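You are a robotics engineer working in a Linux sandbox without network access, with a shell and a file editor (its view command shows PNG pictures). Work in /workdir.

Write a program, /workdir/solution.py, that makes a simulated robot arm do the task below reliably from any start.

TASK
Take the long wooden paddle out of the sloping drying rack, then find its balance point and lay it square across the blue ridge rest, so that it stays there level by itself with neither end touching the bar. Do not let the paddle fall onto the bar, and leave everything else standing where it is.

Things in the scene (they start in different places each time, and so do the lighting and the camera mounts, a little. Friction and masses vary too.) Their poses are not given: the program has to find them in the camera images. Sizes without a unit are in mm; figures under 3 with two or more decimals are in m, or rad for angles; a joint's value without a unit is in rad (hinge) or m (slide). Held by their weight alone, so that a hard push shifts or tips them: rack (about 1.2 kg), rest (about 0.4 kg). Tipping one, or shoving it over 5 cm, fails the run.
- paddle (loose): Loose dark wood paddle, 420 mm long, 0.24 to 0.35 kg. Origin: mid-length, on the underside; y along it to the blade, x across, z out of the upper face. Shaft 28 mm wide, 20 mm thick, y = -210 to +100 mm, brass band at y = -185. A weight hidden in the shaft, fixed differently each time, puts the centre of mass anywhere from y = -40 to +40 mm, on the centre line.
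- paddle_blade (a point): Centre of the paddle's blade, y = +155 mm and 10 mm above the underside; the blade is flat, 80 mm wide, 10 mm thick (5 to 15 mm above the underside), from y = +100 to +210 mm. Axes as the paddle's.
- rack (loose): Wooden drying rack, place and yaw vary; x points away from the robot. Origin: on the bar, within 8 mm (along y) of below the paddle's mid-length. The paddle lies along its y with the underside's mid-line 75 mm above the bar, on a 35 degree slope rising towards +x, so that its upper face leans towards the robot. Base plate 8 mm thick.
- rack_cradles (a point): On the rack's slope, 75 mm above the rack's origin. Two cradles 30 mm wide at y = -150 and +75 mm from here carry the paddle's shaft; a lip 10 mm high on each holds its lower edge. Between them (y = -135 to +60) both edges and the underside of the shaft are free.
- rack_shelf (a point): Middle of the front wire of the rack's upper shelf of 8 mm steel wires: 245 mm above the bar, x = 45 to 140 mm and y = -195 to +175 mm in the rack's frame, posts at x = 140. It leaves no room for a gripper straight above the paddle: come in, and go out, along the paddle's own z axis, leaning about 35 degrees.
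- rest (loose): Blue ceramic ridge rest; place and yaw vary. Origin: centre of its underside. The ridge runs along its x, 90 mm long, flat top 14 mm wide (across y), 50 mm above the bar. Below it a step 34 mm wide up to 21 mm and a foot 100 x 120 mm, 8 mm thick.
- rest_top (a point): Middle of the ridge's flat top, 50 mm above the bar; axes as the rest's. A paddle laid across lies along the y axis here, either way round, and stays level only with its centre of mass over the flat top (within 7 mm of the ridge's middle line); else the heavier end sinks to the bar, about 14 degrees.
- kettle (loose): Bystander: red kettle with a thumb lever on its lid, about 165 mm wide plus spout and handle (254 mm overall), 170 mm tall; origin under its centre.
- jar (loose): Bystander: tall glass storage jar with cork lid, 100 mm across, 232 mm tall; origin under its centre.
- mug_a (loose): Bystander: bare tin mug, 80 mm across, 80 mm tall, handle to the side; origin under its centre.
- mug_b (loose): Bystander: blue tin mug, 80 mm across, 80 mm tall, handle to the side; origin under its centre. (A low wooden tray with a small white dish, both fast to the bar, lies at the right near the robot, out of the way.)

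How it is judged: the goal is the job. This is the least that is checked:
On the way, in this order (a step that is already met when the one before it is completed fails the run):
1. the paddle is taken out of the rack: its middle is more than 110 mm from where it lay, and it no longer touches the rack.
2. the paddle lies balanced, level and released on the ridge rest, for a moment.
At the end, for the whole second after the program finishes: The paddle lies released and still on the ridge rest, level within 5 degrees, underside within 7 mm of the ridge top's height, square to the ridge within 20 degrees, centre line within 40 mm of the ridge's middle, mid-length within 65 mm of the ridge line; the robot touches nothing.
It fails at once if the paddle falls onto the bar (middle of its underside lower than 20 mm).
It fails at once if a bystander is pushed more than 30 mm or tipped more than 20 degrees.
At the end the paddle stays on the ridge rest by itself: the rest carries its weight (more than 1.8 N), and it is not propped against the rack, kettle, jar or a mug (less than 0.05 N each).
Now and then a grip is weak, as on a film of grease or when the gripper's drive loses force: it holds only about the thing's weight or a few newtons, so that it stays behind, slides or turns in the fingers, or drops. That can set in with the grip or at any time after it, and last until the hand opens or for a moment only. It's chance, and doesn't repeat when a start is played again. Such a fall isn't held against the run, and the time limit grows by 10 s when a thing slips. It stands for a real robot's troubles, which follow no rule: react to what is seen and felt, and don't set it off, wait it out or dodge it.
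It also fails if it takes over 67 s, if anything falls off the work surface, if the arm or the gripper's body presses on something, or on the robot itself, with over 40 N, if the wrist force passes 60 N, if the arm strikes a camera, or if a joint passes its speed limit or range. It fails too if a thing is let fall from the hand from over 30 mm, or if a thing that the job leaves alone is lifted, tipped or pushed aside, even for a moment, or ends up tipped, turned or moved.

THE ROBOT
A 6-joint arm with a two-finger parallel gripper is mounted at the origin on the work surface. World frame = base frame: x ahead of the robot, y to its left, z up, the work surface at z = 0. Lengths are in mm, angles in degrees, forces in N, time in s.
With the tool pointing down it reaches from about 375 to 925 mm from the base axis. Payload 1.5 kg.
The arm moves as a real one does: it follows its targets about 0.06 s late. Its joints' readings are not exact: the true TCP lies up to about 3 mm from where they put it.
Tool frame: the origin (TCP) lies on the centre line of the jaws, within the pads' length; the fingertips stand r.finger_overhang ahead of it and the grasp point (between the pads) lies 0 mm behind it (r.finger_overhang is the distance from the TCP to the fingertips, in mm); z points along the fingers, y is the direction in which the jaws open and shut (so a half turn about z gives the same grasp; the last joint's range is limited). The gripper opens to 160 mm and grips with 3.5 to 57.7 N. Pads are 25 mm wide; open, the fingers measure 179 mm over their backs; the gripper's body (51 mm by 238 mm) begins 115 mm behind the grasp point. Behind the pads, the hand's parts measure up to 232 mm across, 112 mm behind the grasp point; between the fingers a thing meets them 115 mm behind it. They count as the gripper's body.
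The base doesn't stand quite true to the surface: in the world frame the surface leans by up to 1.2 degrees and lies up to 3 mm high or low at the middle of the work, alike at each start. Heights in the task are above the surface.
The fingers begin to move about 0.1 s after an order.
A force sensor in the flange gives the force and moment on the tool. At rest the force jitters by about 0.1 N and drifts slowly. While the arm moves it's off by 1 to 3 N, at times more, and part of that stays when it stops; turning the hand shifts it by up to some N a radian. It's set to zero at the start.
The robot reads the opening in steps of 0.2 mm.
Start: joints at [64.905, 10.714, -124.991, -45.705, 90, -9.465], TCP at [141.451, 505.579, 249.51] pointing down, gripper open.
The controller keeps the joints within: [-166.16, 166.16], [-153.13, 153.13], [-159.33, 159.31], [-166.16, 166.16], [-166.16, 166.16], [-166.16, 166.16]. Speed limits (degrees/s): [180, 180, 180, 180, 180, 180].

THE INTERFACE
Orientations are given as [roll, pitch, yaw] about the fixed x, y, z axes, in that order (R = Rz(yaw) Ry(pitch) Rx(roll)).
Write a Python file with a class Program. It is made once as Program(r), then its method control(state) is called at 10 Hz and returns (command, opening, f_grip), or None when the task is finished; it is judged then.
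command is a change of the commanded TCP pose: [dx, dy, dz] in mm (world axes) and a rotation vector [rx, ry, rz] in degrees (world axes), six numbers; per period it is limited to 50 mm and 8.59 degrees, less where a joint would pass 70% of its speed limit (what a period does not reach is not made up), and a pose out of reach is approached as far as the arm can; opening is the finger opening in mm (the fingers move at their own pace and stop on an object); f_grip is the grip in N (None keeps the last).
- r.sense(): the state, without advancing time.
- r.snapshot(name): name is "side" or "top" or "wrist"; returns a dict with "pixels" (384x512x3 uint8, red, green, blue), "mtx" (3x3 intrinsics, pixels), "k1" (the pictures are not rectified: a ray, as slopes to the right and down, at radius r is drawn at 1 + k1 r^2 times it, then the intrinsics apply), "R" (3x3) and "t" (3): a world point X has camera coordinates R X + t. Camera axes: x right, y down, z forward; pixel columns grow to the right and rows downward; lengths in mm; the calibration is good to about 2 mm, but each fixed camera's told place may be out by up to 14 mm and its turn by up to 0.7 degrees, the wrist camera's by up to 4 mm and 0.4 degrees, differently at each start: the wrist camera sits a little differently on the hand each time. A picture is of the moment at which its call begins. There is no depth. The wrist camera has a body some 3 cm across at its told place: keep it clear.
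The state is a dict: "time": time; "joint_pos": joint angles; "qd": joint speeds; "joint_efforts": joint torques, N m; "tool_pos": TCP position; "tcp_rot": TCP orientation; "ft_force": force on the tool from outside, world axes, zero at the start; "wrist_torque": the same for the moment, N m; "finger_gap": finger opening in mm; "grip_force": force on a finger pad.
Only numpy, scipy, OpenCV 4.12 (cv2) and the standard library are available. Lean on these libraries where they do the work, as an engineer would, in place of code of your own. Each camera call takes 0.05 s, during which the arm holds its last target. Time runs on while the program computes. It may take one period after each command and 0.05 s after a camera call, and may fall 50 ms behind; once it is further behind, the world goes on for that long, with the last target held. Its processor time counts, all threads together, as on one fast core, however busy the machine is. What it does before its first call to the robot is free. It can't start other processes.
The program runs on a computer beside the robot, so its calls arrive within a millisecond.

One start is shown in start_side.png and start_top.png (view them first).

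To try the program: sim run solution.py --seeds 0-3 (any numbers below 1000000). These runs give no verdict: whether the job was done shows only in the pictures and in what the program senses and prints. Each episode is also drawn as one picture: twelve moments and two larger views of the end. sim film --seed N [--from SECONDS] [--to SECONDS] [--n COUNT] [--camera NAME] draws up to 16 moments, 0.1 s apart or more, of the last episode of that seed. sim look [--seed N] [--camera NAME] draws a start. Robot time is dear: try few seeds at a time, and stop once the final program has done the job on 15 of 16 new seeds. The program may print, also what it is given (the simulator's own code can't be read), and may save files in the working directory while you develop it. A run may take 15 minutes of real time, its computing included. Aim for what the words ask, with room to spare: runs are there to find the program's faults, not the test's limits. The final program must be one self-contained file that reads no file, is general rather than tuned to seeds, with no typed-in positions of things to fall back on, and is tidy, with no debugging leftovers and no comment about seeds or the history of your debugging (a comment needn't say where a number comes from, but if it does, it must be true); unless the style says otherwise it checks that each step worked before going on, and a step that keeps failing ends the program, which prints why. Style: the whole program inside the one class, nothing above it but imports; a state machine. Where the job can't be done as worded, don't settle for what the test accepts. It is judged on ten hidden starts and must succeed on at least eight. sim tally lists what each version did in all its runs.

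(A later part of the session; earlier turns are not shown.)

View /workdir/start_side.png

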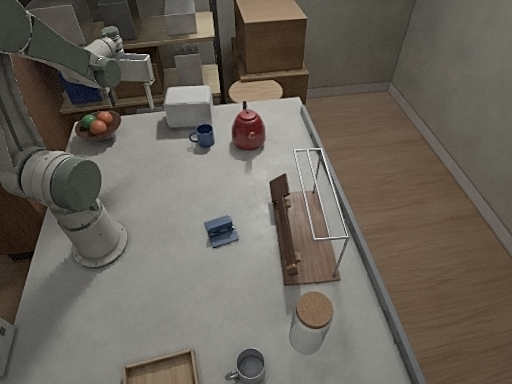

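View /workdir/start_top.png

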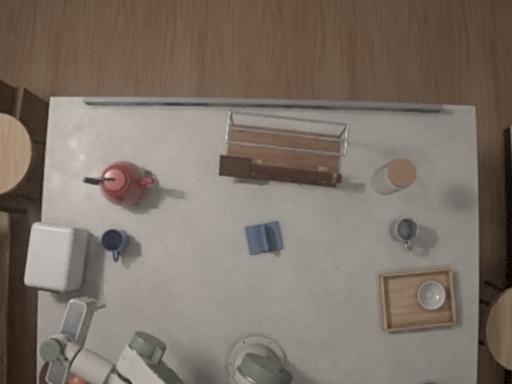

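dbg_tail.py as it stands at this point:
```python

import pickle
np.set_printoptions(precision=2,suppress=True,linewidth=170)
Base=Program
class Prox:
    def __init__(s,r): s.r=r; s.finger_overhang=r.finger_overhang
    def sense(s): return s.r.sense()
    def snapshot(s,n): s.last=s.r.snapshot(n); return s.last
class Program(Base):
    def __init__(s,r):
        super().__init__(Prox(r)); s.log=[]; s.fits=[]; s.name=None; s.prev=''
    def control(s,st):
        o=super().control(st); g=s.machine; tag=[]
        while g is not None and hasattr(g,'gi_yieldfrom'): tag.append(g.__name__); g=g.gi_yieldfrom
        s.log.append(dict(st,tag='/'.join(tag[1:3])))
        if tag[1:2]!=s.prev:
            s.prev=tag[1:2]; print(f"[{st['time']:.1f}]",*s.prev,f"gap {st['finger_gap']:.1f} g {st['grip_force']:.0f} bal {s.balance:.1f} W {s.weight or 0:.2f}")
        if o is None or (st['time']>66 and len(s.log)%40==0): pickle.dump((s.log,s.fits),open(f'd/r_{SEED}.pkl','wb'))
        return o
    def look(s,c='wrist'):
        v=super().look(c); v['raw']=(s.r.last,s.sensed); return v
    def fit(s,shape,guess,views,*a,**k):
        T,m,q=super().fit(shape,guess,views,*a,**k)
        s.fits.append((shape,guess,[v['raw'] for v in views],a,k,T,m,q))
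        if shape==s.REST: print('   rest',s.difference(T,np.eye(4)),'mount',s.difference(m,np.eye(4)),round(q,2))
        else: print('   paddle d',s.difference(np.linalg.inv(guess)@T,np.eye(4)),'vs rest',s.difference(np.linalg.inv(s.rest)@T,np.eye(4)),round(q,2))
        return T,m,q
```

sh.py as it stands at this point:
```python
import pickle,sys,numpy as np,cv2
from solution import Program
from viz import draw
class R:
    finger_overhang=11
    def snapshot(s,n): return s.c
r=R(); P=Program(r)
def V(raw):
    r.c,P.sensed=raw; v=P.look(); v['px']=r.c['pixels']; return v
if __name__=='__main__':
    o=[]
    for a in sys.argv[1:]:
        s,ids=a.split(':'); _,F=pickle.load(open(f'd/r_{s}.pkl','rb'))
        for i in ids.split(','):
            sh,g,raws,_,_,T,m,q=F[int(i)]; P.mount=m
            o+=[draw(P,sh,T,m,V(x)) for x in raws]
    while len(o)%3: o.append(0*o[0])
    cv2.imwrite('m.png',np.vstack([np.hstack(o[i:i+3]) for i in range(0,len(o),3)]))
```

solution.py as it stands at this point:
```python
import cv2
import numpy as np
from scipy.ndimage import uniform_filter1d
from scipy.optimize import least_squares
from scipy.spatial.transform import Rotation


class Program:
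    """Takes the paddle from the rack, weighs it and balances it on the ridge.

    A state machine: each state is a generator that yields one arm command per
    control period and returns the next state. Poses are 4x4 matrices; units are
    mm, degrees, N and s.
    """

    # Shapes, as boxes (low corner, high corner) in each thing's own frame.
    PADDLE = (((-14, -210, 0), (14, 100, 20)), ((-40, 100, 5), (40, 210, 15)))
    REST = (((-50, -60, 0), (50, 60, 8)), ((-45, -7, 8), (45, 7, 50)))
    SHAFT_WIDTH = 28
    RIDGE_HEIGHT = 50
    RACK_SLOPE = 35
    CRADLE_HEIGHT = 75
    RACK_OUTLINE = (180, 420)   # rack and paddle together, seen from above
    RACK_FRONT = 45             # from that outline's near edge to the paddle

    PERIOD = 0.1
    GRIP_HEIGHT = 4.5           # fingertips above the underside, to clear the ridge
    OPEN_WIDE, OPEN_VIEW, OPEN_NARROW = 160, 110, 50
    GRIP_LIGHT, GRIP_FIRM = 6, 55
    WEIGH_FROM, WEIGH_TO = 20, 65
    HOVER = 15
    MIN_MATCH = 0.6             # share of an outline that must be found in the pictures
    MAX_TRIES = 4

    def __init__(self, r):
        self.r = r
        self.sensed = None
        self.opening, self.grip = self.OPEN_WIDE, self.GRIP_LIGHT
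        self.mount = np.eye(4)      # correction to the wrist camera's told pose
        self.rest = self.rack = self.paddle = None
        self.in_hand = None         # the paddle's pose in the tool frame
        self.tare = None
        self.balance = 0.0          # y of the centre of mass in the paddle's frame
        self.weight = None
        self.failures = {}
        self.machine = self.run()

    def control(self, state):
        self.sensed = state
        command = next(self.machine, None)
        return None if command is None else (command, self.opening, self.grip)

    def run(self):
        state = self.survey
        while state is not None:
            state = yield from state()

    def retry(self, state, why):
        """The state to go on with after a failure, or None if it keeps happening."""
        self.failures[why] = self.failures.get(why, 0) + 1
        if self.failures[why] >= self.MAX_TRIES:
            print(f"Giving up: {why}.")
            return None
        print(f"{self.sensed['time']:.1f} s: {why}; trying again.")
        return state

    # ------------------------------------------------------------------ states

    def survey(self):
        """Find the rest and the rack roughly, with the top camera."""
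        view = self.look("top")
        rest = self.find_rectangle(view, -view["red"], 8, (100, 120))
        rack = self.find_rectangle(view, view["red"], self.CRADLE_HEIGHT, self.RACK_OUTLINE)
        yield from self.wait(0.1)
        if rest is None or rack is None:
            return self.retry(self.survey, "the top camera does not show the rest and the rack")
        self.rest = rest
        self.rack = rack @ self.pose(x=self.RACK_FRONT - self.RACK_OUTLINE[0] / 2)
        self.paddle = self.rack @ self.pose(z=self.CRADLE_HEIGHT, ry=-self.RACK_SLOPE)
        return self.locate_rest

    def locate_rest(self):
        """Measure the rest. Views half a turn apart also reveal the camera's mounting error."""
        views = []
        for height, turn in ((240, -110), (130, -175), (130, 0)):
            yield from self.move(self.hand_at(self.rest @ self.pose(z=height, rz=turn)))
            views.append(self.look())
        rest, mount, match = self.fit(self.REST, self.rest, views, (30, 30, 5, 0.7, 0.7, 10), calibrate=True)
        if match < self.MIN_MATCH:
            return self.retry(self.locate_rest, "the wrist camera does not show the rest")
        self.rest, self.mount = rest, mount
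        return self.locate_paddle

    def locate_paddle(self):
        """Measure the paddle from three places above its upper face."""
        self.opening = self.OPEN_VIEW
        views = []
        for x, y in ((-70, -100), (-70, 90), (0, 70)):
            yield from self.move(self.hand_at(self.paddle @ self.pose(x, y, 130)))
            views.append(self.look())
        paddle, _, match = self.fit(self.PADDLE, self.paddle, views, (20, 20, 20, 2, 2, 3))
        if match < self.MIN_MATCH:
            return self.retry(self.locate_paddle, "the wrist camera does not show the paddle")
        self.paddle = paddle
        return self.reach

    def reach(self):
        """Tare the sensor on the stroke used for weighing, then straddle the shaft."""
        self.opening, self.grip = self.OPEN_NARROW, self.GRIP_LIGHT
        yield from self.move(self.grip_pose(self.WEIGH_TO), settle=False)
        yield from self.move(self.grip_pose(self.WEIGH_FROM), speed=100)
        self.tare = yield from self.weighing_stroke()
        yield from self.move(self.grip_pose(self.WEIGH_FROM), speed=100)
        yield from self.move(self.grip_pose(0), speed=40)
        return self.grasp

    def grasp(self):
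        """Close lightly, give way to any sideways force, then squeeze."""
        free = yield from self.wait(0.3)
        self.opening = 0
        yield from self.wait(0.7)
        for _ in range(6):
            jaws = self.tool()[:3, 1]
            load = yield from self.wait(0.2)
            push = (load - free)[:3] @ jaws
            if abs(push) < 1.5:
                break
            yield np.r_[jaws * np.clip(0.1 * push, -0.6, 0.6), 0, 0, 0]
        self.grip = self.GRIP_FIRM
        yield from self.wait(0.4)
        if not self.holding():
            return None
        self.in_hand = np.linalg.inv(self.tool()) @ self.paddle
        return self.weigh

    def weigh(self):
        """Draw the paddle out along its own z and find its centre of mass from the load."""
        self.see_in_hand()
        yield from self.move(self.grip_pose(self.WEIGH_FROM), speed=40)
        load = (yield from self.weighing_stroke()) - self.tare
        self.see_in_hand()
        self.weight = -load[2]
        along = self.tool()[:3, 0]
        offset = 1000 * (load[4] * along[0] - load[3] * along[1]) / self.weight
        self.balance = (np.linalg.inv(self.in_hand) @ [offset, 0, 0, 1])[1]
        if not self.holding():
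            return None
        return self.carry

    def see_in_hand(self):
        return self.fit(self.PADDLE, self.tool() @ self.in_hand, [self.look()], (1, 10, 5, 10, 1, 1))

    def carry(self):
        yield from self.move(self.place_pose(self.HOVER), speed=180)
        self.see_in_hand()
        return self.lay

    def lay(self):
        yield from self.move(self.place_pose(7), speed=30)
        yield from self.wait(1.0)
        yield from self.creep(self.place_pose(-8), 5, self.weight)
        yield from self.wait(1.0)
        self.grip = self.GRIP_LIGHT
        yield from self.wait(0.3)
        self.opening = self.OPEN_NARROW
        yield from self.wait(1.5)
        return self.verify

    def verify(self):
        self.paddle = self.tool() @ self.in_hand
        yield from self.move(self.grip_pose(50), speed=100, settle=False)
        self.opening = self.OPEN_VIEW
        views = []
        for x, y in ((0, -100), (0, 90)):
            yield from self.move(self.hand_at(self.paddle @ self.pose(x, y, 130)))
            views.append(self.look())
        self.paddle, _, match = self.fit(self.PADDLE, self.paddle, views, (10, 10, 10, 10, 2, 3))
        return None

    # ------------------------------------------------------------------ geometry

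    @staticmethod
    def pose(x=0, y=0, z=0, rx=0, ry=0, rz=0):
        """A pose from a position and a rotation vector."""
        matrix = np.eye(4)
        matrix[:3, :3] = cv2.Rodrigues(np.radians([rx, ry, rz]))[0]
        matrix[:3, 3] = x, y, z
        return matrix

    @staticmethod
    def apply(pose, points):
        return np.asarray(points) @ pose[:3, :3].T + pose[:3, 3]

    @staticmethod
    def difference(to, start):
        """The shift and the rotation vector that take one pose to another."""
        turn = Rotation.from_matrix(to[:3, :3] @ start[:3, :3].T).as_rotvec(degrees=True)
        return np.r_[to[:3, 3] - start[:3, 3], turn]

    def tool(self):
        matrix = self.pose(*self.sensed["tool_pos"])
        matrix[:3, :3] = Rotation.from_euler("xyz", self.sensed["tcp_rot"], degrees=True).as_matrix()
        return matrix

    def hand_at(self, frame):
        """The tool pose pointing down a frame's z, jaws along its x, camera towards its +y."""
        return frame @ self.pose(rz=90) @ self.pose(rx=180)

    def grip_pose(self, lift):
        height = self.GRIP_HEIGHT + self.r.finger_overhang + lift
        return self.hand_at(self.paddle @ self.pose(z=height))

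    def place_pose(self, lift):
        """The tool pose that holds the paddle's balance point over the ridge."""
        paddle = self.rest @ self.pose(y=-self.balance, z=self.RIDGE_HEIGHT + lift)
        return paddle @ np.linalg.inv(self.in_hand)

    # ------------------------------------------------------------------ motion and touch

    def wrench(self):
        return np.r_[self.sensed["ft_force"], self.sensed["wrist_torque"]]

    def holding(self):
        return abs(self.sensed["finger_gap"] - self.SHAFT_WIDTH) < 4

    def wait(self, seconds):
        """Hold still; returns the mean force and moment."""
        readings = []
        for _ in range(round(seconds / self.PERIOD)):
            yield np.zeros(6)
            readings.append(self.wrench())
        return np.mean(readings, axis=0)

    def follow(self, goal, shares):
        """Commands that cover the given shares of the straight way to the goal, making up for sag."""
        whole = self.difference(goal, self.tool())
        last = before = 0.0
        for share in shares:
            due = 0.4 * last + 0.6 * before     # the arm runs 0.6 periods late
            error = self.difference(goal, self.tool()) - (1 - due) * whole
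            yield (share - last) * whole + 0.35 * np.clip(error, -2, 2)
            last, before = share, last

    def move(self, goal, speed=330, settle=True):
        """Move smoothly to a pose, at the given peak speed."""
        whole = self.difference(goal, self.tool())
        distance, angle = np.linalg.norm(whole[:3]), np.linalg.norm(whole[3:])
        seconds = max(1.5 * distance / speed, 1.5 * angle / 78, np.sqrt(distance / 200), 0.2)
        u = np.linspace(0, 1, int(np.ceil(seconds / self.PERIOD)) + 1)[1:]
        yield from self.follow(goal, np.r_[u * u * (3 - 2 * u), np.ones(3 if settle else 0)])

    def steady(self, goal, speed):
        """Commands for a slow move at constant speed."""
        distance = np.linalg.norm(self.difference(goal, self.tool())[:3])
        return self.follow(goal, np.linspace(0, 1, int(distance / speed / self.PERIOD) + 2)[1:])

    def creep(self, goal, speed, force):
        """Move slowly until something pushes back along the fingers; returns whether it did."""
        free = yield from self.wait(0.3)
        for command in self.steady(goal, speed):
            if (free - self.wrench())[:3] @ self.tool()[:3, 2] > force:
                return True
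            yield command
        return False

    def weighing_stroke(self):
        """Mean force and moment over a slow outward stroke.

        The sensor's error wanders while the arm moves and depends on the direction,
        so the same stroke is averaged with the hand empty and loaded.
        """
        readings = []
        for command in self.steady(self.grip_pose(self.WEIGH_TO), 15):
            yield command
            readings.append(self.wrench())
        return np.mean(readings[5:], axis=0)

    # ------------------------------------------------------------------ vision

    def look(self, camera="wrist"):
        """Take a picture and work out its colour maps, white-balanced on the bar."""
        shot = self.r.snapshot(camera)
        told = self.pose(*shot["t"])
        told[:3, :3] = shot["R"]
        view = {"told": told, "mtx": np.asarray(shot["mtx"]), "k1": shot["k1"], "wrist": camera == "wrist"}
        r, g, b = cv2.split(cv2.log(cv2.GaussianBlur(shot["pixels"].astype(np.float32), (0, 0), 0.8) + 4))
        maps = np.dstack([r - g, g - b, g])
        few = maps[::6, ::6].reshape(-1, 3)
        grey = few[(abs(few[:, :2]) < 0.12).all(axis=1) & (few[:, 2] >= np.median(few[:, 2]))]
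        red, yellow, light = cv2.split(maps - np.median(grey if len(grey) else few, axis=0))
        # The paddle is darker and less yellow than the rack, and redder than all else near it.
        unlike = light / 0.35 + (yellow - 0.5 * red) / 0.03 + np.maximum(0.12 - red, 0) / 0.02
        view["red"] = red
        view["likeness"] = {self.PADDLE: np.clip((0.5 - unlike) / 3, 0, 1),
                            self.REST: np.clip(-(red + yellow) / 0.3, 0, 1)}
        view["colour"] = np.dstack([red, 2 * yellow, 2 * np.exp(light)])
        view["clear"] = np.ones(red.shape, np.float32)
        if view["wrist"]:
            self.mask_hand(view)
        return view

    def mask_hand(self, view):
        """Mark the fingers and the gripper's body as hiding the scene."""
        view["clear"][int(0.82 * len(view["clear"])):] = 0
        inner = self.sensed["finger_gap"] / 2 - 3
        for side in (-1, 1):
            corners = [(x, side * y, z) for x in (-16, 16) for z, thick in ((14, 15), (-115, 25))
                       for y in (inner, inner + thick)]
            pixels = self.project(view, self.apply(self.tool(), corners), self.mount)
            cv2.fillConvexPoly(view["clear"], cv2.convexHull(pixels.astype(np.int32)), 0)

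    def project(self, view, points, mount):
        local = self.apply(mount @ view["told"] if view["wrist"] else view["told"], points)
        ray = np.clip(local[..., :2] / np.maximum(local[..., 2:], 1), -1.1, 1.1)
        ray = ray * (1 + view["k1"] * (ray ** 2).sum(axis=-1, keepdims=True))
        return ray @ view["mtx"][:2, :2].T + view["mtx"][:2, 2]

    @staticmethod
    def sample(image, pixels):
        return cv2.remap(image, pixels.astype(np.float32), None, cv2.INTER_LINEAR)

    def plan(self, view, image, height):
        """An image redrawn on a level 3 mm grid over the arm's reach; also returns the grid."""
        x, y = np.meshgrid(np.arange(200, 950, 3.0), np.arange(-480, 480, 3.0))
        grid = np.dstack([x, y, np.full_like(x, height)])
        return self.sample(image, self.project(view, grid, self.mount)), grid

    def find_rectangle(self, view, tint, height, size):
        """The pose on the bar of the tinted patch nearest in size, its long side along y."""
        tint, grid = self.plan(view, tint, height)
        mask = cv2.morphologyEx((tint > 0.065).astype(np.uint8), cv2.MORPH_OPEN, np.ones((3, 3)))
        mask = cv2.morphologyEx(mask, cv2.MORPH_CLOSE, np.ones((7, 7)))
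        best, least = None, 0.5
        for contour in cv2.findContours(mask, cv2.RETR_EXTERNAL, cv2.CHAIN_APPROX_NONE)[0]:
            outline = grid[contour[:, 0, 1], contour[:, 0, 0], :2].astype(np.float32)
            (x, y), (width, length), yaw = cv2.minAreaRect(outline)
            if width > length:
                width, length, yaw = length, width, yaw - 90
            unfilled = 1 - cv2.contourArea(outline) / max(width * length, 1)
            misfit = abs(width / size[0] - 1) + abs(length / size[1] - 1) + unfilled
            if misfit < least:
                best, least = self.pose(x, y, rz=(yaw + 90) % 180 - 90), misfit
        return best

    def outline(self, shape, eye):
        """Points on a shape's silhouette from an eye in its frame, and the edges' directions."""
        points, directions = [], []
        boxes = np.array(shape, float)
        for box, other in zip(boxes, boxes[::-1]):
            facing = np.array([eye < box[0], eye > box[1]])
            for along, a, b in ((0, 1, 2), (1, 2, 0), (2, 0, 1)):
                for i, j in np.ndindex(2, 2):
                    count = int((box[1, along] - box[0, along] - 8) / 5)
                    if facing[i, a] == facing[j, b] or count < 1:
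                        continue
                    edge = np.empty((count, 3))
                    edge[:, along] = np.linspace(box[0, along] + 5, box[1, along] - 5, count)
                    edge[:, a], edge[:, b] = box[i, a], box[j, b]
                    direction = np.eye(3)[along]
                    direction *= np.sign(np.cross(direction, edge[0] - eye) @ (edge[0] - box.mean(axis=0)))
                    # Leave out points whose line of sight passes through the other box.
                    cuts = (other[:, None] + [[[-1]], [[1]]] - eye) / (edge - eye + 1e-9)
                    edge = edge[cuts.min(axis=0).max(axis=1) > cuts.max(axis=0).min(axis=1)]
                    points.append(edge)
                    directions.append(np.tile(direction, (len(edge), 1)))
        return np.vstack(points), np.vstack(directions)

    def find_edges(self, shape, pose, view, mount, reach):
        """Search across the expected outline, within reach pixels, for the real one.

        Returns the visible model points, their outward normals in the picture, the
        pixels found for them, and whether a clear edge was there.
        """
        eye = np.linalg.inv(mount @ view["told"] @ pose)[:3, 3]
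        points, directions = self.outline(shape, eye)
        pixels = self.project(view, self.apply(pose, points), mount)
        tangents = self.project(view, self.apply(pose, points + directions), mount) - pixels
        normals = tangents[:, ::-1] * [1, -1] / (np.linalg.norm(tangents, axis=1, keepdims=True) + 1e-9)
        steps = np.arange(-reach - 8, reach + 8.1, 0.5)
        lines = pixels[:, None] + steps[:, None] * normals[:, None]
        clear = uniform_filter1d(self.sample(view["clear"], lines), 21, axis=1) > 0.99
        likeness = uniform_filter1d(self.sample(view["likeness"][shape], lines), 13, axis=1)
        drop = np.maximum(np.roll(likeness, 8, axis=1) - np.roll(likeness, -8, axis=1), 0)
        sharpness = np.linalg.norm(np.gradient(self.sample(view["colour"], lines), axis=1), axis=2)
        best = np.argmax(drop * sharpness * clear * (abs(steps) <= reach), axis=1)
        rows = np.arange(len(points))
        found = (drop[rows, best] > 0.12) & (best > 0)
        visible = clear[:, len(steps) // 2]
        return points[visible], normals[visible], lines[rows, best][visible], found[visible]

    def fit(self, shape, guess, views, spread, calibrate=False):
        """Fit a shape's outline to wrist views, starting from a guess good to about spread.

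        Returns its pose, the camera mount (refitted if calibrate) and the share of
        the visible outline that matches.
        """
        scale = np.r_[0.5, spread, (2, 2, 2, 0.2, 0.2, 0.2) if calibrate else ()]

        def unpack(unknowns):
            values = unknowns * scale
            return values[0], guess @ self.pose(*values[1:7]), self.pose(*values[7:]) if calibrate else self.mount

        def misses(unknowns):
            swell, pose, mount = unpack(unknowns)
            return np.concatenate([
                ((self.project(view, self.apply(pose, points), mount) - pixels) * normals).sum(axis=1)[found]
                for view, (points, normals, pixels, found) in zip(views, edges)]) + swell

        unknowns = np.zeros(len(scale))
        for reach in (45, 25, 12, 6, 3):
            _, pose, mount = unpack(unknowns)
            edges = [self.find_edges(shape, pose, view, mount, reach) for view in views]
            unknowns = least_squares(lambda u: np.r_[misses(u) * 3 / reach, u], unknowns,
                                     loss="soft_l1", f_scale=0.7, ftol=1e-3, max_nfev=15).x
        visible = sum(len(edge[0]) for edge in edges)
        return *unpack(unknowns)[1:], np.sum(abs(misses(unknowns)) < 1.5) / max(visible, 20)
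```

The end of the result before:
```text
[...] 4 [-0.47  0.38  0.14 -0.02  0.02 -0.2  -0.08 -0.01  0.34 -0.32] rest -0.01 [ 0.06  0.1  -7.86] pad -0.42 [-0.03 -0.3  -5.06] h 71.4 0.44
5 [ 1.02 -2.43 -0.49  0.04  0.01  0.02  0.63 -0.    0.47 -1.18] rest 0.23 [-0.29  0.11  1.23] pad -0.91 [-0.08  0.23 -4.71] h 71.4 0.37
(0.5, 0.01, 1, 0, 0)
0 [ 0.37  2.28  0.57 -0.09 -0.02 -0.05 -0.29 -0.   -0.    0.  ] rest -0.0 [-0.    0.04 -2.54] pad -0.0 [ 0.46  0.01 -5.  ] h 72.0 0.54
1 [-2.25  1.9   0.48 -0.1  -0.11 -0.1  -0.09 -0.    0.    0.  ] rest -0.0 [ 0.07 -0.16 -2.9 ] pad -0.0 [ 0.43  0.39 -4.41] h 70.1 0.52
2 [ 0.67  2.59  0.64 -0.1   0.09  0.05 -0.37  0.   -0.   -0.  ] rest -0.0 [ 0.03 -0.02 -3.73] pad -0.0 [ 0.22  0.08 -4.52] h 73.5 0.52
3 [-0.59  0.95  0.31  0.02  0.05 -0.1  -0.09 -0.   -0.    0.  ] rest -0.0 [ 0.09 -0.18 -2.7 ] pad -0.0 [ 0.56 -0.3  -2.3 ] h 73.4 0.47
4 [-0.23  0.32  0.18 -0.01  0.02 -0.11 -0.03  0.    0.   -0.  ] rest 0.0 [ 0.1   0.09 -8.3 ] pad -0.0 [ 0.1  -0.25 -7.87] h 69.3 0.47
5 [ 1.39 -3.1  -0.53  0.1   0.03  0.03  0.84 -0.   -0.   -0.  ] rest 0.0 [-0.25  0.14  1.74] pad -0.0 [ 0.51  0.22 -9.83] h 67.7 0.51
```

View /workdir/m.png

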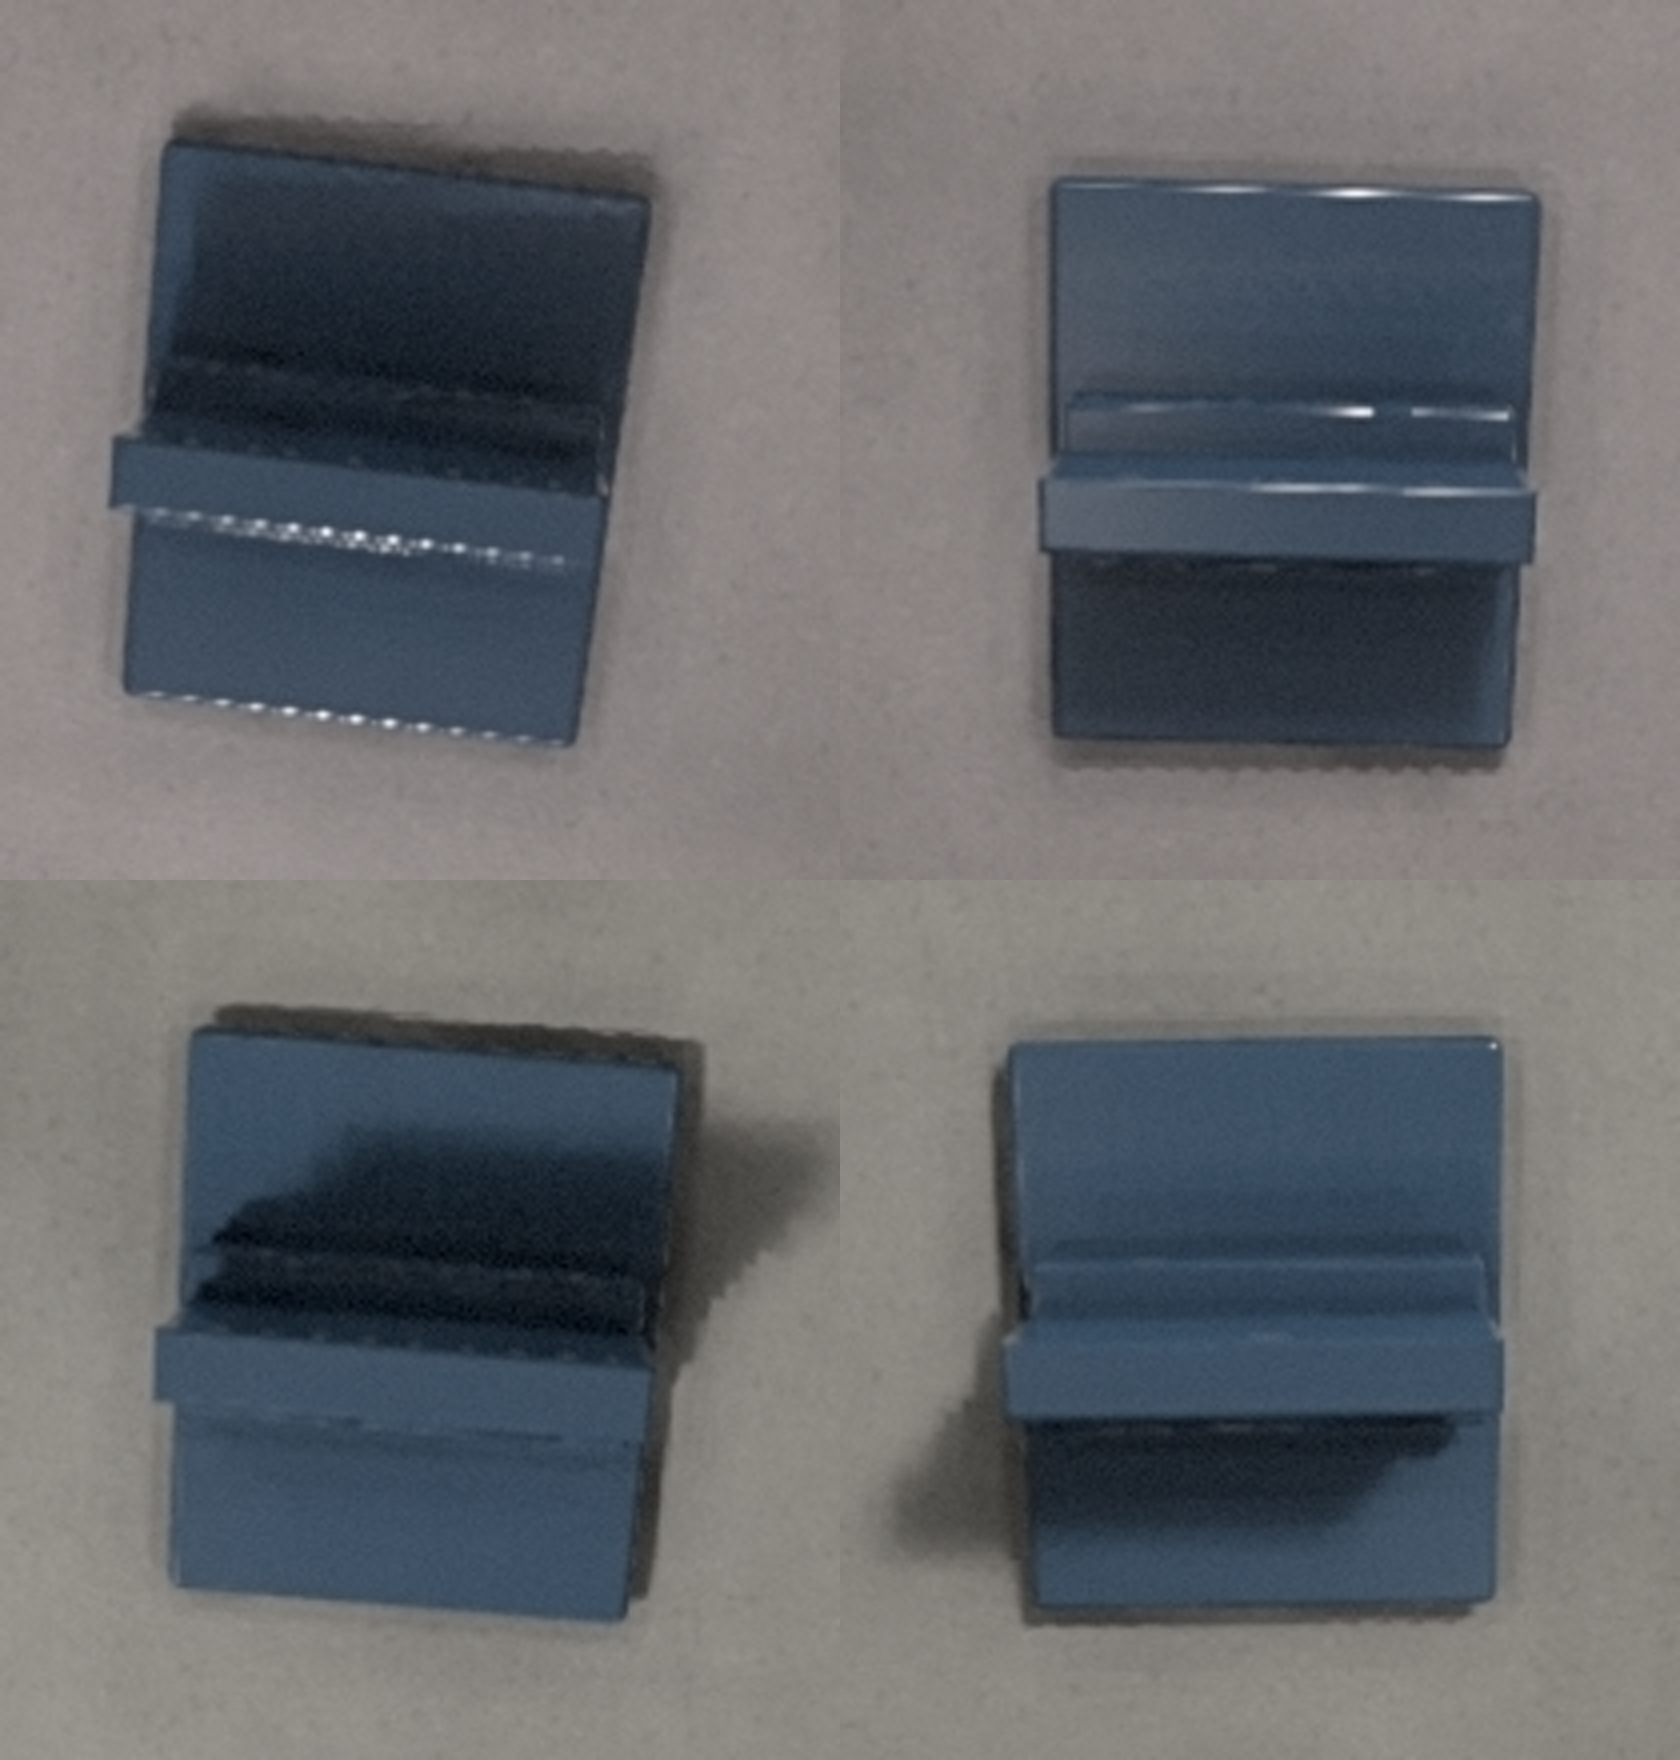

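```bash
cd /workdir; cp solution.py v1.py; cat > head.txt <<'E'
import cv2
import numpy as np
from scipy.ndimage import uniform_filter1d
from scipy.optimize import least_squares
from scipy.spatial.transform import Rotation


class Program:
    """Takes the paddle from the rack, weighs it and balances it on the ridge.

    A state machine: each state is a generator that yields one arm command per
    control period and returns the next state. Poses are 4x4 matrices; units are
    mm, degrees, N, N m and s.
    """

    # Shapes, as boxes (low corner, high corner) in each thing's own frame.
    PADDLE = (((-14, -210, 0), (14, 100, 20)), ((-40, 100, 5), (40, 210, 15)))
    REST = (((-50, -60, 0), (50, 60, 8)), ((-45, -7, 8), (45, 7, 50)))
    SHAFT_WIDTH = 28
    RIDGE_HEIGHT = 50
    RACK_SLOPE = 35
    CRADLE_HEIGHT = 75
    SHELF_WIRE = (45, 0, 245)
    RACK_OUTLINE = (180, 420)   # rack and paddle together, seen from above
    RACK_FRONT = 40             # from that outline's near edge to the paddle

    # How the bar lies under the robot's base, measured by touching it at four places.
    BAR = {"z": 6.1, "rx": -0.41, "ry": 0.93}

    PERIOD = 0.1
    OPEN_WIDE, OPEN_NARROW = 160, 46
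    GRIP_LIGHT, GRIP_FIRM = 6, 55
    GRIP_HEIGHT = 4             # fingertips above the underside, to clear the ridge
    SHELF_CLEARANCE = 129       # from the tool's axis to the shelf's front wire
    VIEW_HEIGHT = 130
    HOVER = 14                  # underside above the ridge while weighing
    STROKE = 36                 # length of the weighing stroke
    MIN_MATCH = 0.55            # share of an outline that must be found in the pictures
    MAX_TRIES = 4

    def __init__(self, r):
        self.r = r
        self.sensed = None
        self.opening, self.grip = self.OPEN_WIDE, self.GRIP_LIGHT
        self.bar = self.pose(**self.BAR)
        self.mount = np.eye(4)      # correction to the wrist camera's told pose, in the tool frame
        self.rest = self.rack = self.paddle = None
        self.in_rack = True
        self.grip_y = 0.0           # where along the paddle to grip
        self.empty = None           # force and moment just before gripping
        self.tare = None            # force and moment over the weighing stroke, hand empty
        self.in_hand = None         # the paddle's pose in the tool frame
        self.seen_in_hand = None    # the same as the camera sees it, to tell slips by
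        self.slipped = False
        self.balance = 0.0          # y of the centre of mass in the paddle's frame
        self.trim = 0.0             # correction to the weighing, learnt if the paddle tips
        self.failures = {}
        self.machine = self.run()

    def control(self, state):
        self.sensed = state
        command = next(self.machine, None)
        return None if command is None else (command, self.opening, self.grip)

    def run(self):
        state = self.survey
        while state is not None:
            state = yield from state()

    def retry(self, state, why):
        """The state to go on with after a failure, or None if it keeps happening."""
        self.failures[why] = self.failures.get(why, 0) + 1
        if self.failures[why] >= self.MAX_TRIES:
            print(f"Giving up: {why}.")
            return None
        print(f"{self.sensed['time']:.1f} s: {why}; going to '{state.__name__}'.")
        return state

    # ------------------------------------------------------------------ states

    def survey(self):
        """Find the rest and the rack roughly, with the top camera."""
        view = self.look("top")
        rest = self.find_rectangle(view, -view["red"], 8, (100, 120))
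        rack = self.find_rectangle(view, view["red"], self.CRADLE_HEIGHT, self.RACK_OUTLINE)
        yield from self.wait(0.1)
        if rest is None or rack is None:
            return self.retry(self.survey, "the top camera does not show the rest and the rack")
        self.rest = rest
        self.rack = rack @ self.pose(x=self.RACK_FRONT - self.RACK_OUTLINE[0] / 2)
        self.paddle = self.rack @ self.cradles()
        return self.locate_rest

    def locate_rest(self):
        """Measure the rest. Views half a turn apart also reveal the camera's mounting error."""
        stations = ((240, -110), (self.VIEW_HEIGHT, -175), (self.VIEW_HEIGHT, 0))
        views = yield from self.tour(self.rest @ self.pose(z=z, rz=turn) for z, turn in stations)
        rest, mount, match = self.fit(self.REST, self.rest, views, (30, 30, 0, 0, 0, 10),
                                      mount_spread=(2, 2, 2, 0.2, 0.2, 0.2))
        if match < self.MIN_MATCH:
            return self.retry(self.locate_rest, "the wrist camera does not show the rest")
        self.rest, self.mount = rest, mount
        return self.take_tare

    def take_tare(self):
        """Make the weighing stroke with the hand empty."""
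        yield from self.move(self.over_ridge(self.STROKE, 50))
        self.tare = yield from self.weighing_stroke(50, lambda: False)
        return self.locate_paddle

    def locate_paddle(self):
        """Measure the paddle from above its upper face."""
        views = yield from self.view_paddle()
        if self.in_rack:
            # Its height and slope are known there, which also settles the camera's depth error.
            paddle, mount, match = self.fit(self.PADDLE, self.paddle, views, (25, 25, 0, 0, 0, 4),
                                            axes=self.bar, mount_spread=(0, 0, 3, 0, 0, 0))
        else:
            paddle, mount, match = self.fit(self.PADDLE, self.paddle, views, (15, 15, 15, 5, 5, 5))
        if match < self.MIN_MATCH:
            return self.retry(self.search, "the paddle is not where it was expected")
        self.paddle, self.mount = paddle, mount
        if self.in_rack:
            self.rack = paddle @ np.linalg.inv(self.cradles())
        return self.reach

    def reach(self):
        """Come in along the paddle's z until the fingers straddle the shaft."""
        self.opening = self.OPEN_NARROW
        goal = self.grip_pose()
        yield from self.move(goal @ self.pose(z=-30), speed=200)
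        blocked = yield from self.until(self.move(goal, speed=45), self.pushed(6))
        if blocked and np.linalg.norm(self.difference(goal, self.tool())[:3]) > 5:
            yield from self.back_off(60)
            self.grip_y = 30 - self.grip_y
            return self.retry(self.locate_paddle, "something is in the fingers' way")
        if blocked:
            yield from self.back_off(2)
        return self.grasp

    def grasp(self):
        """Close lightly, give way to any sideways force, then squeeze."""
        self.empty = yield from self.wait(0.3)
        self.opening, self.grip = 0, self.GRIP_LIGHT
        yield from self.wait(0.4)
        for _ in range(8):
            jaws = self.tool()[:3, 1]
            push = (self.wrench() - self.empty)[:3] @ jaws
            if abs(push) < 3:
                break
            yield np.r_[0.3 * np.sign(push) * jaws, 0, 0, 0]
        self.grip = self.GRIP_FIRM
        yield from self.wait(0.3)
        if not self.holding_firmly():
            yield from self.let_go()
            return self.retry(self.locate_paddle, "the grip is not firm")
        self.in_hand = np.linalg.inv(self.tool()) @ self.approach()
        self.seen_in_hand, _ = self.see_in_hand(self.in_hand)
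        self.slipped = False
        return self.lift

    def lift(self):
        """Raise the paddle a little, check that it hangs in the hand, then draw it out."""
        start = self.tool()
        yield from self.move(start @ self.pose(z=-9), speed=40)
        load = (yield from self.wait(0.3)) - self.empty
        if not self.holding_firmly() or load[2] > -1.5 or self.track_slip():
            if self.holding():
                yield from self.until(self.move(start, speed=25), self.pushed(6))
            yield from self.let_go()
            return self.retry(self.locate_paddle, "the paddle slipped as it was lifted")
        self.balance = self.balance_from(load)
        yield from self.until(self.back_off(55 if self.in_rack else self.rise_to_clear_ridge()), self.dropped)
        return self.carry

    def carry(self):
        """Bring the paddle, level, to just above the ridge."""
        self.in_rack = False
        snagged = self.pushed(15)
        stopped = yield from self.until(self.move(self.over_ridge(self.STROKE, self.HOVER), speed=200),
                                        lambda: self.dropped() or snagged())
        if self.dropped():
            return self.retry(self.search, "the paddle fell from the hand")
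        if stopped:
            yield from self.back_off(25)
            return self.retry(self.carry, "the paddle caught on something")
        self.track_slip()
        return self.weigh

    def weigh(self):
        """Find the centre of mass from the paddle's weight and moment."""
        loaded = yield from self.weighing_stroke(self.HOVER, lambda: not self.holding_firmly())
        if self.dropped():
            return self.retry(self.search, "the paddle fell from the hand")
        if self.track_slip() or loaded is None:
            self.slipped = True
            return self.retry(self.lay, "the grip gave way during the weighing")
        load = loaded - self.tare
        if not 1.8 < -load[2] < 4 or np.linalg.norm(load[:2]) > 1.5:
            self.slipped = True
            return self.retry(self.lay, "the load is not that of the paddle hanging free")
        self.balance = self.balance_from(load) + self.trim
        return self.lay

    def lay(self):
        """Lower the balance point until the ridge takes the load, then let go."""
        yield from self.until(self.move(self.place_pose(6), speed=80), self.dropped)
        landed = self.pushed(2, (yield from self.wait(0.2)))
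        stopped = yield from self.until(self.steady(self.place_pose(-8), 5), lambda: self.dropped() or landed())
        if self.dropped():
            return self.retry(self.search, "the paddle fell from the hand")
        yield from self.wait(0.2)
        if not stopped and (self.wrench() - self.tare)[2] < -1:
            return self.retry(self.lay, "the ridge does not take the paddle's weight")
        self.paddle = self.tool() @ self.in_hand
        yield from self.let_go()
        return self.verify

    def verify(self):
        """Check from above that the paddle lies level and square on the ridge."""
        self.paddle = self.rest @ self.pose(y=-self.balance, z=self.RIDGE_HEIGHT)
        views = yield from self.view_paddle()
        paddle, match = self.best_fit((self.paddle @ self.pose(rx=tip) for tip in (0, -14, 14)), views)
        if match < self.MIN_MATCH:
            return self.retry(self.search, "the paddle is not seen lying still on the rest")
        self.paddle = paddle
        if self.balanced():
            print(f"Done: the paddle lies level on the ridge, balanced at y = {self.balance:+.1f} mm.")
            return None
        if not self.slipped:
            self.trim -= 5 * np.sign(self.on_ridge()[3])
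        return self.retry(self.recheck_rest, "the paddle did not stay level")

    def search(self):
        """Look for a lost paddle from high up, between the rack and the rest."""
        self.opening = self.OPEN_NARROW
        yield from self.back_off(100)
        self.opening = self.OPEN_WIDE
        x, y, _ = (self.rest[:3, 3] + self.rack[:3, 3]) / 2
        views = yield from self.tour((self.pose(x - 60, y - 70, 290), self.pose(x, y + 50, 290)))
        paddle, match = self.best_fit([self.rack @ self.cradles(), *self.paddle_candidates(views)], views)
        if match < self.MIN_MATCH:
            return self.retry(self.search, "the paddle cannot be found")
        self.paddle = paddle
        away = self.difference(np.linalg.inv(self.rack @ self.cradles()) @ paddle, np.eye(4))
        self.in_rack = bool(np.all(abs(away) < (10, 40, 10, 3, 12, 3)))
        if self.in_rack:
            return self.locate_paddle
        return self.verify if self.balanced() else self.recheck_rest

    def recheck_rest(self):
        """Measure the rest again, as the paddle may have shifted it and may now hide part of it."""
        views = yield from self.tour([self.rest @ self.pose(z=160)])
        rest, _, match = self.fit(self.REST, self.rest, views, (10, 10, 0, 0, 0, 5))
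        if match < self.MIN_MATCH / 2:
            return self.retry(self.recheck_rest, "the wrist camera does not show the rest")
        self.rest = rest
        return self.take_tare

    # ------------------------------------------------------------------ geometry

    @staticmethod
    def pose(x=0, y=0, z=0, rx=0, ry=0, rz=0):
        """A pose from a position and a rotation vector."""
        matrix = np.eye(4)
        matrix[:3, :3] = cv2.Rodrigues(np.radians([rx, ry, rz]))[0]
        matrix[:3, 3] = x, y, z
        return matrix

    @staticmethod
    def apply(pose, points):
        return np.asarray(points) @ pose[:3, :3].T + pose[:3, 3]

    @staticmethod
    def difference(to, start):
        """The shift and the rotation vector that take one pose to another."""
        turn = Rotation.from_matrix(to[:3, :3] @ start[:3, :3].T).as_rotvec(degrees=True)
        return np.r_[to[:3, 3] - start[:3, 3], turn]

    def tool(self):
        matrix = self.pose(*self.sensed["tool_pos"])
        matrix[:3, :3] = Rotation.from_euler("xyz", self.sensed["tcp_rot"], degrees=True).as_matrix()
        return matrix

    def cradles(self):
        """The pose of the paddle lying in the rack, in the rack's frame."""
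        return self.pose(z=self.CRADLE_HEIGHT, ry=-self.RACK_SLOPE)

    def hand_at(self, frame):
        """The tool pose pointing down a frame's z, jaws along its x, camera towards its +y."""
        return frame @ self.pose(rz=90) @ self.pose(rx=180)

    def approach(self):
        """The paddle's frame, leaned away from the shelf if the gripper's body needs the room."""
        wire = self.apply(self.rack, self.SHELF_WIRE)
        for lean in range(0, 31, 2):
            frame = self.paddle @ self.pose(ry=-lean)
            if self.apply(np.linalg.inv(frame), wire)[0] >= self.SHELF_CLEARANCE:
                break
        return frame

    def grip_pose(self):
        """The tool pose for gripping; leaning dips one fingertip, so that it must stand higher."""
        frame = self.approach()
        dip = (self.OPEN_NARROW / 2 + 10) * abs(frame[:3, 0] @ self.paddle[:3, 2])
        height = max(self.GRIP_HEIGHT, dip + 1) + self.r.finger_overhang
        return self.hand_at(frame @ self.pose(y=self.grip_y, z=height))

    def over_ridge(self, x, clearance):
        """The upright tool pose that holds a paddle this much clear of the ridge."""
        height = self.RIDGE_HEIGHT + clearance + self.GRIP_HEIGHT + self.r.finger_overhang
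        return self.hand_at(self.rest @ self.pose(x=x, z=height))

    def rise_to_clear_ridge(self):
        return max(self.over_ridge(0, 2 * self.HOVER)[2, 3] - self.tool()[2, 3], 0)

    def place_pose(self, clearance):
        """The tool pose that holds the paddle level, its balance point over the ridge."""
        paddle = self.rest @ self.pose(y=-self.balance, z=self.RIDGE_HEIGHT + clearance)
        return paddle @ np.linalg.inv(self.in_hand)

    def on_ridge(self):
        """The paddle's shift and turn from the middle of the ridge's top."""
        return self.difference(np.linalg.inv(self.rest) @ self.paddle, self.pose(z=self.RIDGE_HEIGHT))

    def balanced(self):
        return bool(np.all(abs(self.on_ridge()) < (25, 55, 7, 3.5, 8, 8)))

    def balance_from(self, load):
        """The y on the held paddle at which its weight acts."""
        up, along = self.bar[:3, 2], self.tool()[:3, 0]
        offset = 1000 * (load[3:] @ np.cross(along, up)) / (load[:3] @ up)
        return float(np.clip(self.apply(np.linalg.inv(self.in_hand), (offset, 0, 0))[1], -42, 42))

    # ------------------------------------------------------------------ motion and touch

    def wrench(self):
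        return np.r_[self.sensed["ft_force"], self.sensed["wrist_torque"]]

    def pushed(self, force, free=None):
        """A test for the force on the tool having changed by this much, from free or from now."""
        free = self.wrench() if free is None else free
        return lambda: np.linalg.norm((self.wrench() - free)[:3]) > force

    def holding(self):
        return abs(self.sensed["finger_gap"] - self.SHAFT_WIDTH) < 3

    def holding_firmly(self):
        return self.holding() and self.sensed["grip_force"] > self.GRIP_FIRM / 2

    def dropped(self):
        return self.sensed["finger_gap"] < self.SHAFT_WIDTH - 5

    def wait(self, seconds):
        """Hold still; returns the mean force and moment."""
        readings = []
        for _ in range(round(seconds / self.PERIOD)):
            yield np.zeros(6)
            readings.append(self.wrench())
        return np.mean(readings, axis=0)

    @staticmethod
    def until(motion, stop):
        """Carry out a motion unless the test stops it; returns whether it did."""
        for command in motion:
            if stop():
                return True
            yield command
        return False

    def follow(self, goal, shares):
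        """Commands that cover the given shares of the straight way to the goal, making up for sag."""
        whole = self.difference(goal, self.tool())
        last = before = 0.0
        for share in shares:
            due = 0.4 * last + 0.6 * before     # the arm runs 0.6 periods late
            error = self.difference(goal, self.tool()) - (1 - due) * whole
            yield (share - last) * whole + 0.35 * np.clip(error, -2, 2)
            last, before = share, last

    def move(self, goal, speed=330):
        """Move smoothly to a pose, at up to the given speed, and settle there."""
        whole = self.difference(goal, self.tool())
        distance, angle = np.linalg.norm(whole[:3]), np.linalg.norm(whole[3:])
        seconds = max(1.5 * distance / speed, 1.5 * angle / 78, np.sqrt(distance / 200), 0.2)
        u = np.linspace(0, 1, int(np.ceil(seconds / self.PERIOD)) + 1)[1:]
        return self.follow(goal, np.r_[u * u * (3 - 2 * u), 1, 1, 1])

    def steady(self, goal, speed):
        """Move slowly to a pose at constant speed."""
        distance = np.linalg.norm(self.difference(goal, self.tool())[:3])
        return self.follow(goal, np.linspace(0, 1, int(distance / speed / self.PERIOD) + 2)[1:])

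    def back_off(self, distance):
        return self.move(self.tool() @ self.pose(z=-distance), speed=150)

    def let_go(self):
        self.opening = self.OPEN_NARROW
        yield from self.wait(0.5)
        yield from self.back_off(50)

    def weighing_stroke(self, clearance, stop):
        """Mean force and moment over a slow stroke to the ridge's middle; None if stopped.

        The sensor's error wanders while the arm moves and depends on the direction,
        so a like stroke is averaged with the hand empty and with it loaded.
        """
        readings = []
        for command in self.steady(self.over_ridge(0, clearance), 13):
            if stop():
                return None
            yield command
            readings.append(self.wrench())
        return np.mean(readings[5:], axis=0)

    def tour(self, frames):
        """Take a wrist view with the hand at each of the frames."""
        views = []
        for frame in frames:
            yield from self.move(self.hand_at(frame))
            views.append(self.look())
        return views

    def view_paddle(self):
        """Views of the handle and the blade, two of them from one side to show depth."""
        self.opening = self.OPEN_WIDE
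        near_rack = self.apply(np.linalg.inv(self.rack), self.paddle[:3, 3])[0] > -160
        side, frame = -60 if near_rack else 50, self.approach()
        return self.tour(frame @ self.pose(x, y, self.VIEW_HEIGHT) for x, y in ((side, -110), (side, 85), (0, 75)))

    # ------------------------------------------------------------------ vision

E
python3 - <<'E'
s=open('v1.py').read()
v=s[s.index('    def look('):s.index('    def fit(')]
v=v.replace('''        view = {"told": told, "mtx": np.asarray(shot["mtx"]), "k1": shot["k1"], "wrist": camera == "wrist"}
''','''        view = {"tool_to_camera": told @ self.tool(), "world_to_tool": np.linalg.inv(self.tool()),
                "mtx": np.asarray(shot["mtx"]), "k1": shot["k1"]}
''').replace('if view["wrist"]:\n','if camera == "wrist":\n')
v=v.replace('''    def project(self, view, points, mount):
        local = self.apply(mount @ view["told"] if view["wrist"] else view["told"], points)
''','''    @staticmethod
    def world_to_camera(view, mount):
        return view["tool_to_camera"] @ mount @ view["world_to_tool"]

    def project(self, view, points, mount):
        local = self.apply(self.world_to_camera(view, mount), points)
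''').replace('mount @ view["told"] @ pose','self.world_to_camera(view, mount) @ pose')
v=v.replace('best, least = self.pose(x, y, rz','best, least = self.bar @ self.pose(x, y, rz')
v=v.replace('''    def outline(''','''    def paddle_candidates(self, views):
        """Guesses at a fallen paddle's pose, from matching its shape to the views seen as a plan."""
        plans = [self.plan(view, view["likeness"][self.PADDLE] * view["clear"], 30) for view in views]
        cover = sum(self.plan(view, view["clear"], 30)[0] for view in views)
        likeness, grid = sum(image for image, _ in plans) / np.maximum(cover, 1), plans[0][1]
        best, most = None, -np.inf
        for yaw in range(-60, 61, 4):
            shape = np.zeros((161, 161), np.float32)
            for (x0, y0, _), (x1, y1, _) in self.PADDLE:
                corners = self.apply(self.pose(rz=yaw), ((x0, y0, 0), (x1, y0, 0), (x1, y1, 0), (x0, y1, 0)))
                cv2.fillConvexPoly(shape, np.round(80 + corners[:, :2] / 3).astype(np.int32), 1)
            scores = cv2.filter2D(likeness, -1, shape - cv2.blur(shape, (25, 25)), borderType=cv2.BORDER_CONSTANT)
            _, score, _, (column, row) = cv2.minMaxLoc(scores)
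            if score > most:
                best, most = self.bar @ self.pose(*grid[row, column, :2], rz=yaw), score
        lies = ((0, 0, 0), (50, 0, 0), (45, -14, 0), (45, 14, 0), (25, 0, -30), (25, 0, 30))
        return [best @ self.pose(z=height, rx=tip, ry=roll) for height, tip, roll in lies]

    def see_in_hand(self, guess):
        """The held paddle's pose in the tool frame; it can only slide along and swing in the jaws."""
        seen, _, match = self.fit(self.PADDLE, self.tool() @ guess, [self.look()], (1, 5, 0, 10, 0, 0.5))
        return np.linalg.inv(self.tool()) @ seen, match

    def track_slip(self):
        """Whether the paddle has moved in the fingers since last noted; follows it if so."""
        seen, match = self.see_in_hand(self.seen_in_hand)
        change = np.linalg.inv(self.seen_in_hand) @ seen
        _, slide, _, swing, _, _ = self.difference(change, np.eye(4))
        if match >= self.MIN_MATCH:
            if abs(slide) < 3 and abs(swing) < 3:
                return False
            if abs(swing) < 12:     # beyond this an end may lie on the bar, hanging loose
                self.in_hand, self.seen_in_hand = self.in_hand @ change, seen
        self.slipped = True
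        return True

    def outline(''')
v+='''    def fit(self, shape, guess, views, spread, axes=None, mount_spread=(0,) * 6):
        """Fit a shape's outline to wrist views.

        spread is how far the guess may be off, along and about its own axes or those
        given; mount_spread is the same for the camera's mount. Returns the pose, the
        mount and the share of the visible outline that matches.
        """
        scale = np.r_[0.1, spread, mount_spread]
        free = scale > 0
        pivot = guess.copy()
        if axes is not None:
            pivot[:3, :3] = axes[:3, :3]
        local = np.linalg.inv(pivot) @ guess
        rounding = 0.8 if shape == self.PADDLE else 0   # pixels by which its rounded edges look thinner

        def unpack(unknowns):
            values = np.zeros(len(scale))
            values[free] = unknowns * scale[free]
            return values[0] - rounding, pivot @ self.pose(*values[1:7]) @ local, self.mount @ self.pose(*values[7:])

        def misses(unknowns):
            swell, pose, mount = unpack(unknowns)
            return np.concatenate([
                ((self.project(view, self.apply(pose, points), mount) - pixels) * normals).sum(axis=1)[found]
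                for view, (points, normals, pixels, found) in zip(views, edges)]) + swell

        def residuals(unknowns):
            errors = misses(unknowns) * 3 / reach
            return np.r_[0.5 * errors / (1 + 2 * errors ** 2) ** 0.3, unknowns]     # outliers count less

        unknowns = np.zeros(free.sum())
        for reach in (45, 25, 12, 6, 3):
            _, pose, mount = unpack(unknowns)
            edges = [self.find_edges(shape, pose, view, mount, reach) for view in views]
            unknowns = least_squares(residuals, unknowns, ftol=1e-3, max_nfev=15).x
        visible = sum(len(edge[0]) for edge in edges)
        return *unpack(unknowns)[1:], np.sum(abs(misses(unknowns)) < 1.5) / max(visible, 20)

    def best_fit(self, guesses, views):
        """The paddle's pose that matches the views best, from several guesses, and its match."""
        fits = [self.fit(self.PADDLE, guess, views, (20, 20, 20, 8, 8, 5)) for guess in guesses]
        paddle, _, match = max(fits, key=lambda fit: fit[2])
        return paddle, match
'''
open('solution.py','w').write(open('head.txt').read()+v)
d=open('dbg_tail.py').read().replace(' W {s.weight or 0:.2f}','')
d+='''    def balance_from(s,load):
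        b=super().balance_from(load); print('   load',load[:3],load[3:]*1000,'-> %.1f'%b); return b
'''
open('dbg_tail.py','w').write(d)
E
cat > t8.py <<'E'
from sh import *
np.set_printoptions(precision=2,suppress=True,linewidth=190)
I=np.eye(4)
for s in range(6):
    _,F=pickle.load(open(f'd/r_{s}.pkl','rb')); P.mount=I
    T,m,q=P.fit(P.REST,P.bar@F[0][1],[V(a) for a in F[0][2]],(30,30,0,0,0,10),mount_spread=(2,2,2,.2,.2,.2)); P.mount=m
    print(s,P.difference(T,F[0][5]),P.difference(m,I),q)
    T,m,q=P.fit(P.PADDLE,P.bar@F[1][1],[V(a) for a in F[1][2]],(25,25,0,0,0,4),axes=P.bar,mount_spread=(0,0,3,0,0,0)); P.mount=m
    print('  ',P.difference(np.linalg.inv(F[1][5])@T,I),P.difference(m,I),q); c=np.linalg.inv(F[1][5])@T
    for f in F[2:5]:
        T,m,q=P.fit(P.PADDLE,f[1]@c,[V(a) for a in f[2]],(1,5,0,10,0,.5)); print('     hand',P.difference(np.linalg.inv(f[1]@c)@T,I),q)
E
python3 t8.py
```

```text
0 [-0.06  0.07  2.84  0.95  0.56  0.05] [-2.84  0.37  2.13  0.02 -0.02 -0.  ] 0.8157894736842105
   [-0.28 -0.21 -0.55 -0.08  2.26  0.04] [-2.84  0.37  1.64  0.02 -0.02 -0.  ] 0.8677966101694915
     hand [ 0.41  0.47 -0.    0.25 -0.    0.12] 0.9333333333333333
     hand [ 0.36  1.25  0.    0.02 -0.    0.07] 1.0
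     hand [ 0.19  1.24  0.    0.09  0.   -0.01] 1.0
1 [ 0.   -0.1   0.23 -0.24  0.46 -0.15] [-2.32 -2.64  2.21  0.09 -0.04 -0.  ] 0.8197424892703863
   [-0.46  0.25  2.58  0.25  3.34 -0.11] [-2.32 -2.64  3.9   0.09 -0.04 -0.  ] 0.8659420289855072
     hand [-0.8   1.25  0.   -0.37  0.    0.09] 1.0
     hand [-0.72  1.33 -0.   -0.87  0.    0.06] 1.0
     hand [-0.56  1.11  0.    0.62 -0.    0.07] 0.9767441860465116
2 [ 0.01  0.12  3.99  0.41 -0.81  0.19] [-3.06  1.04  3.35 -0.11 -0.05  0.  ] 0.9055793991416309
   [-0.41 -0.19 -2.12  1.22  2.52  0.1 ] [-3.05  1.04  2.53 -0.11 -0.05  0.  ] 0.8517350157728707
     hand [-0.45  0.93  0.    0.9  -0.    0.15] 0.7777777777777778
     hand [  0.19  -2.39  -0.   -10.97  -0.    -0.11] 0.45454545454545453
3 [ 0.01 -0.08  3.53  0.8  -0.22 -0.  ] [-0.84 -0.35  1.93 -0.05  0.04 -0.  ] 0.960352422907489
   [-0.19 -0.48  0.58 -0.16  0.14  0.01] [-0.84 -0.35  1.1  -0.05  0.04 -0.  ] 0.9010238907849829
4 [-0.09  0.47  8.7   1.24  0.24  0.11] [-0.03 -0.02  5.65 -0.02  0.02  0.  ] 0.8495575221238938
   [-0.52 -0.53  6.5  -0.07  3.34 -0.04] [-0.03 -0.02  6.19 -0.02  0.02  0.  ] 0.8791946308724832
5 [ 0.04  0.35 -2.79 -1.05 -0.35  0.03] [ 3.57  1.28 -2.13 -0.    0.07 -0.  ] 0.7444933920704846
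   [-0.09  0.36  1.44  0.18  2.64  0.04] [ 3.58  1.28  3.17 -0.    0.07 -0.  ] 0.9413793103448276
```

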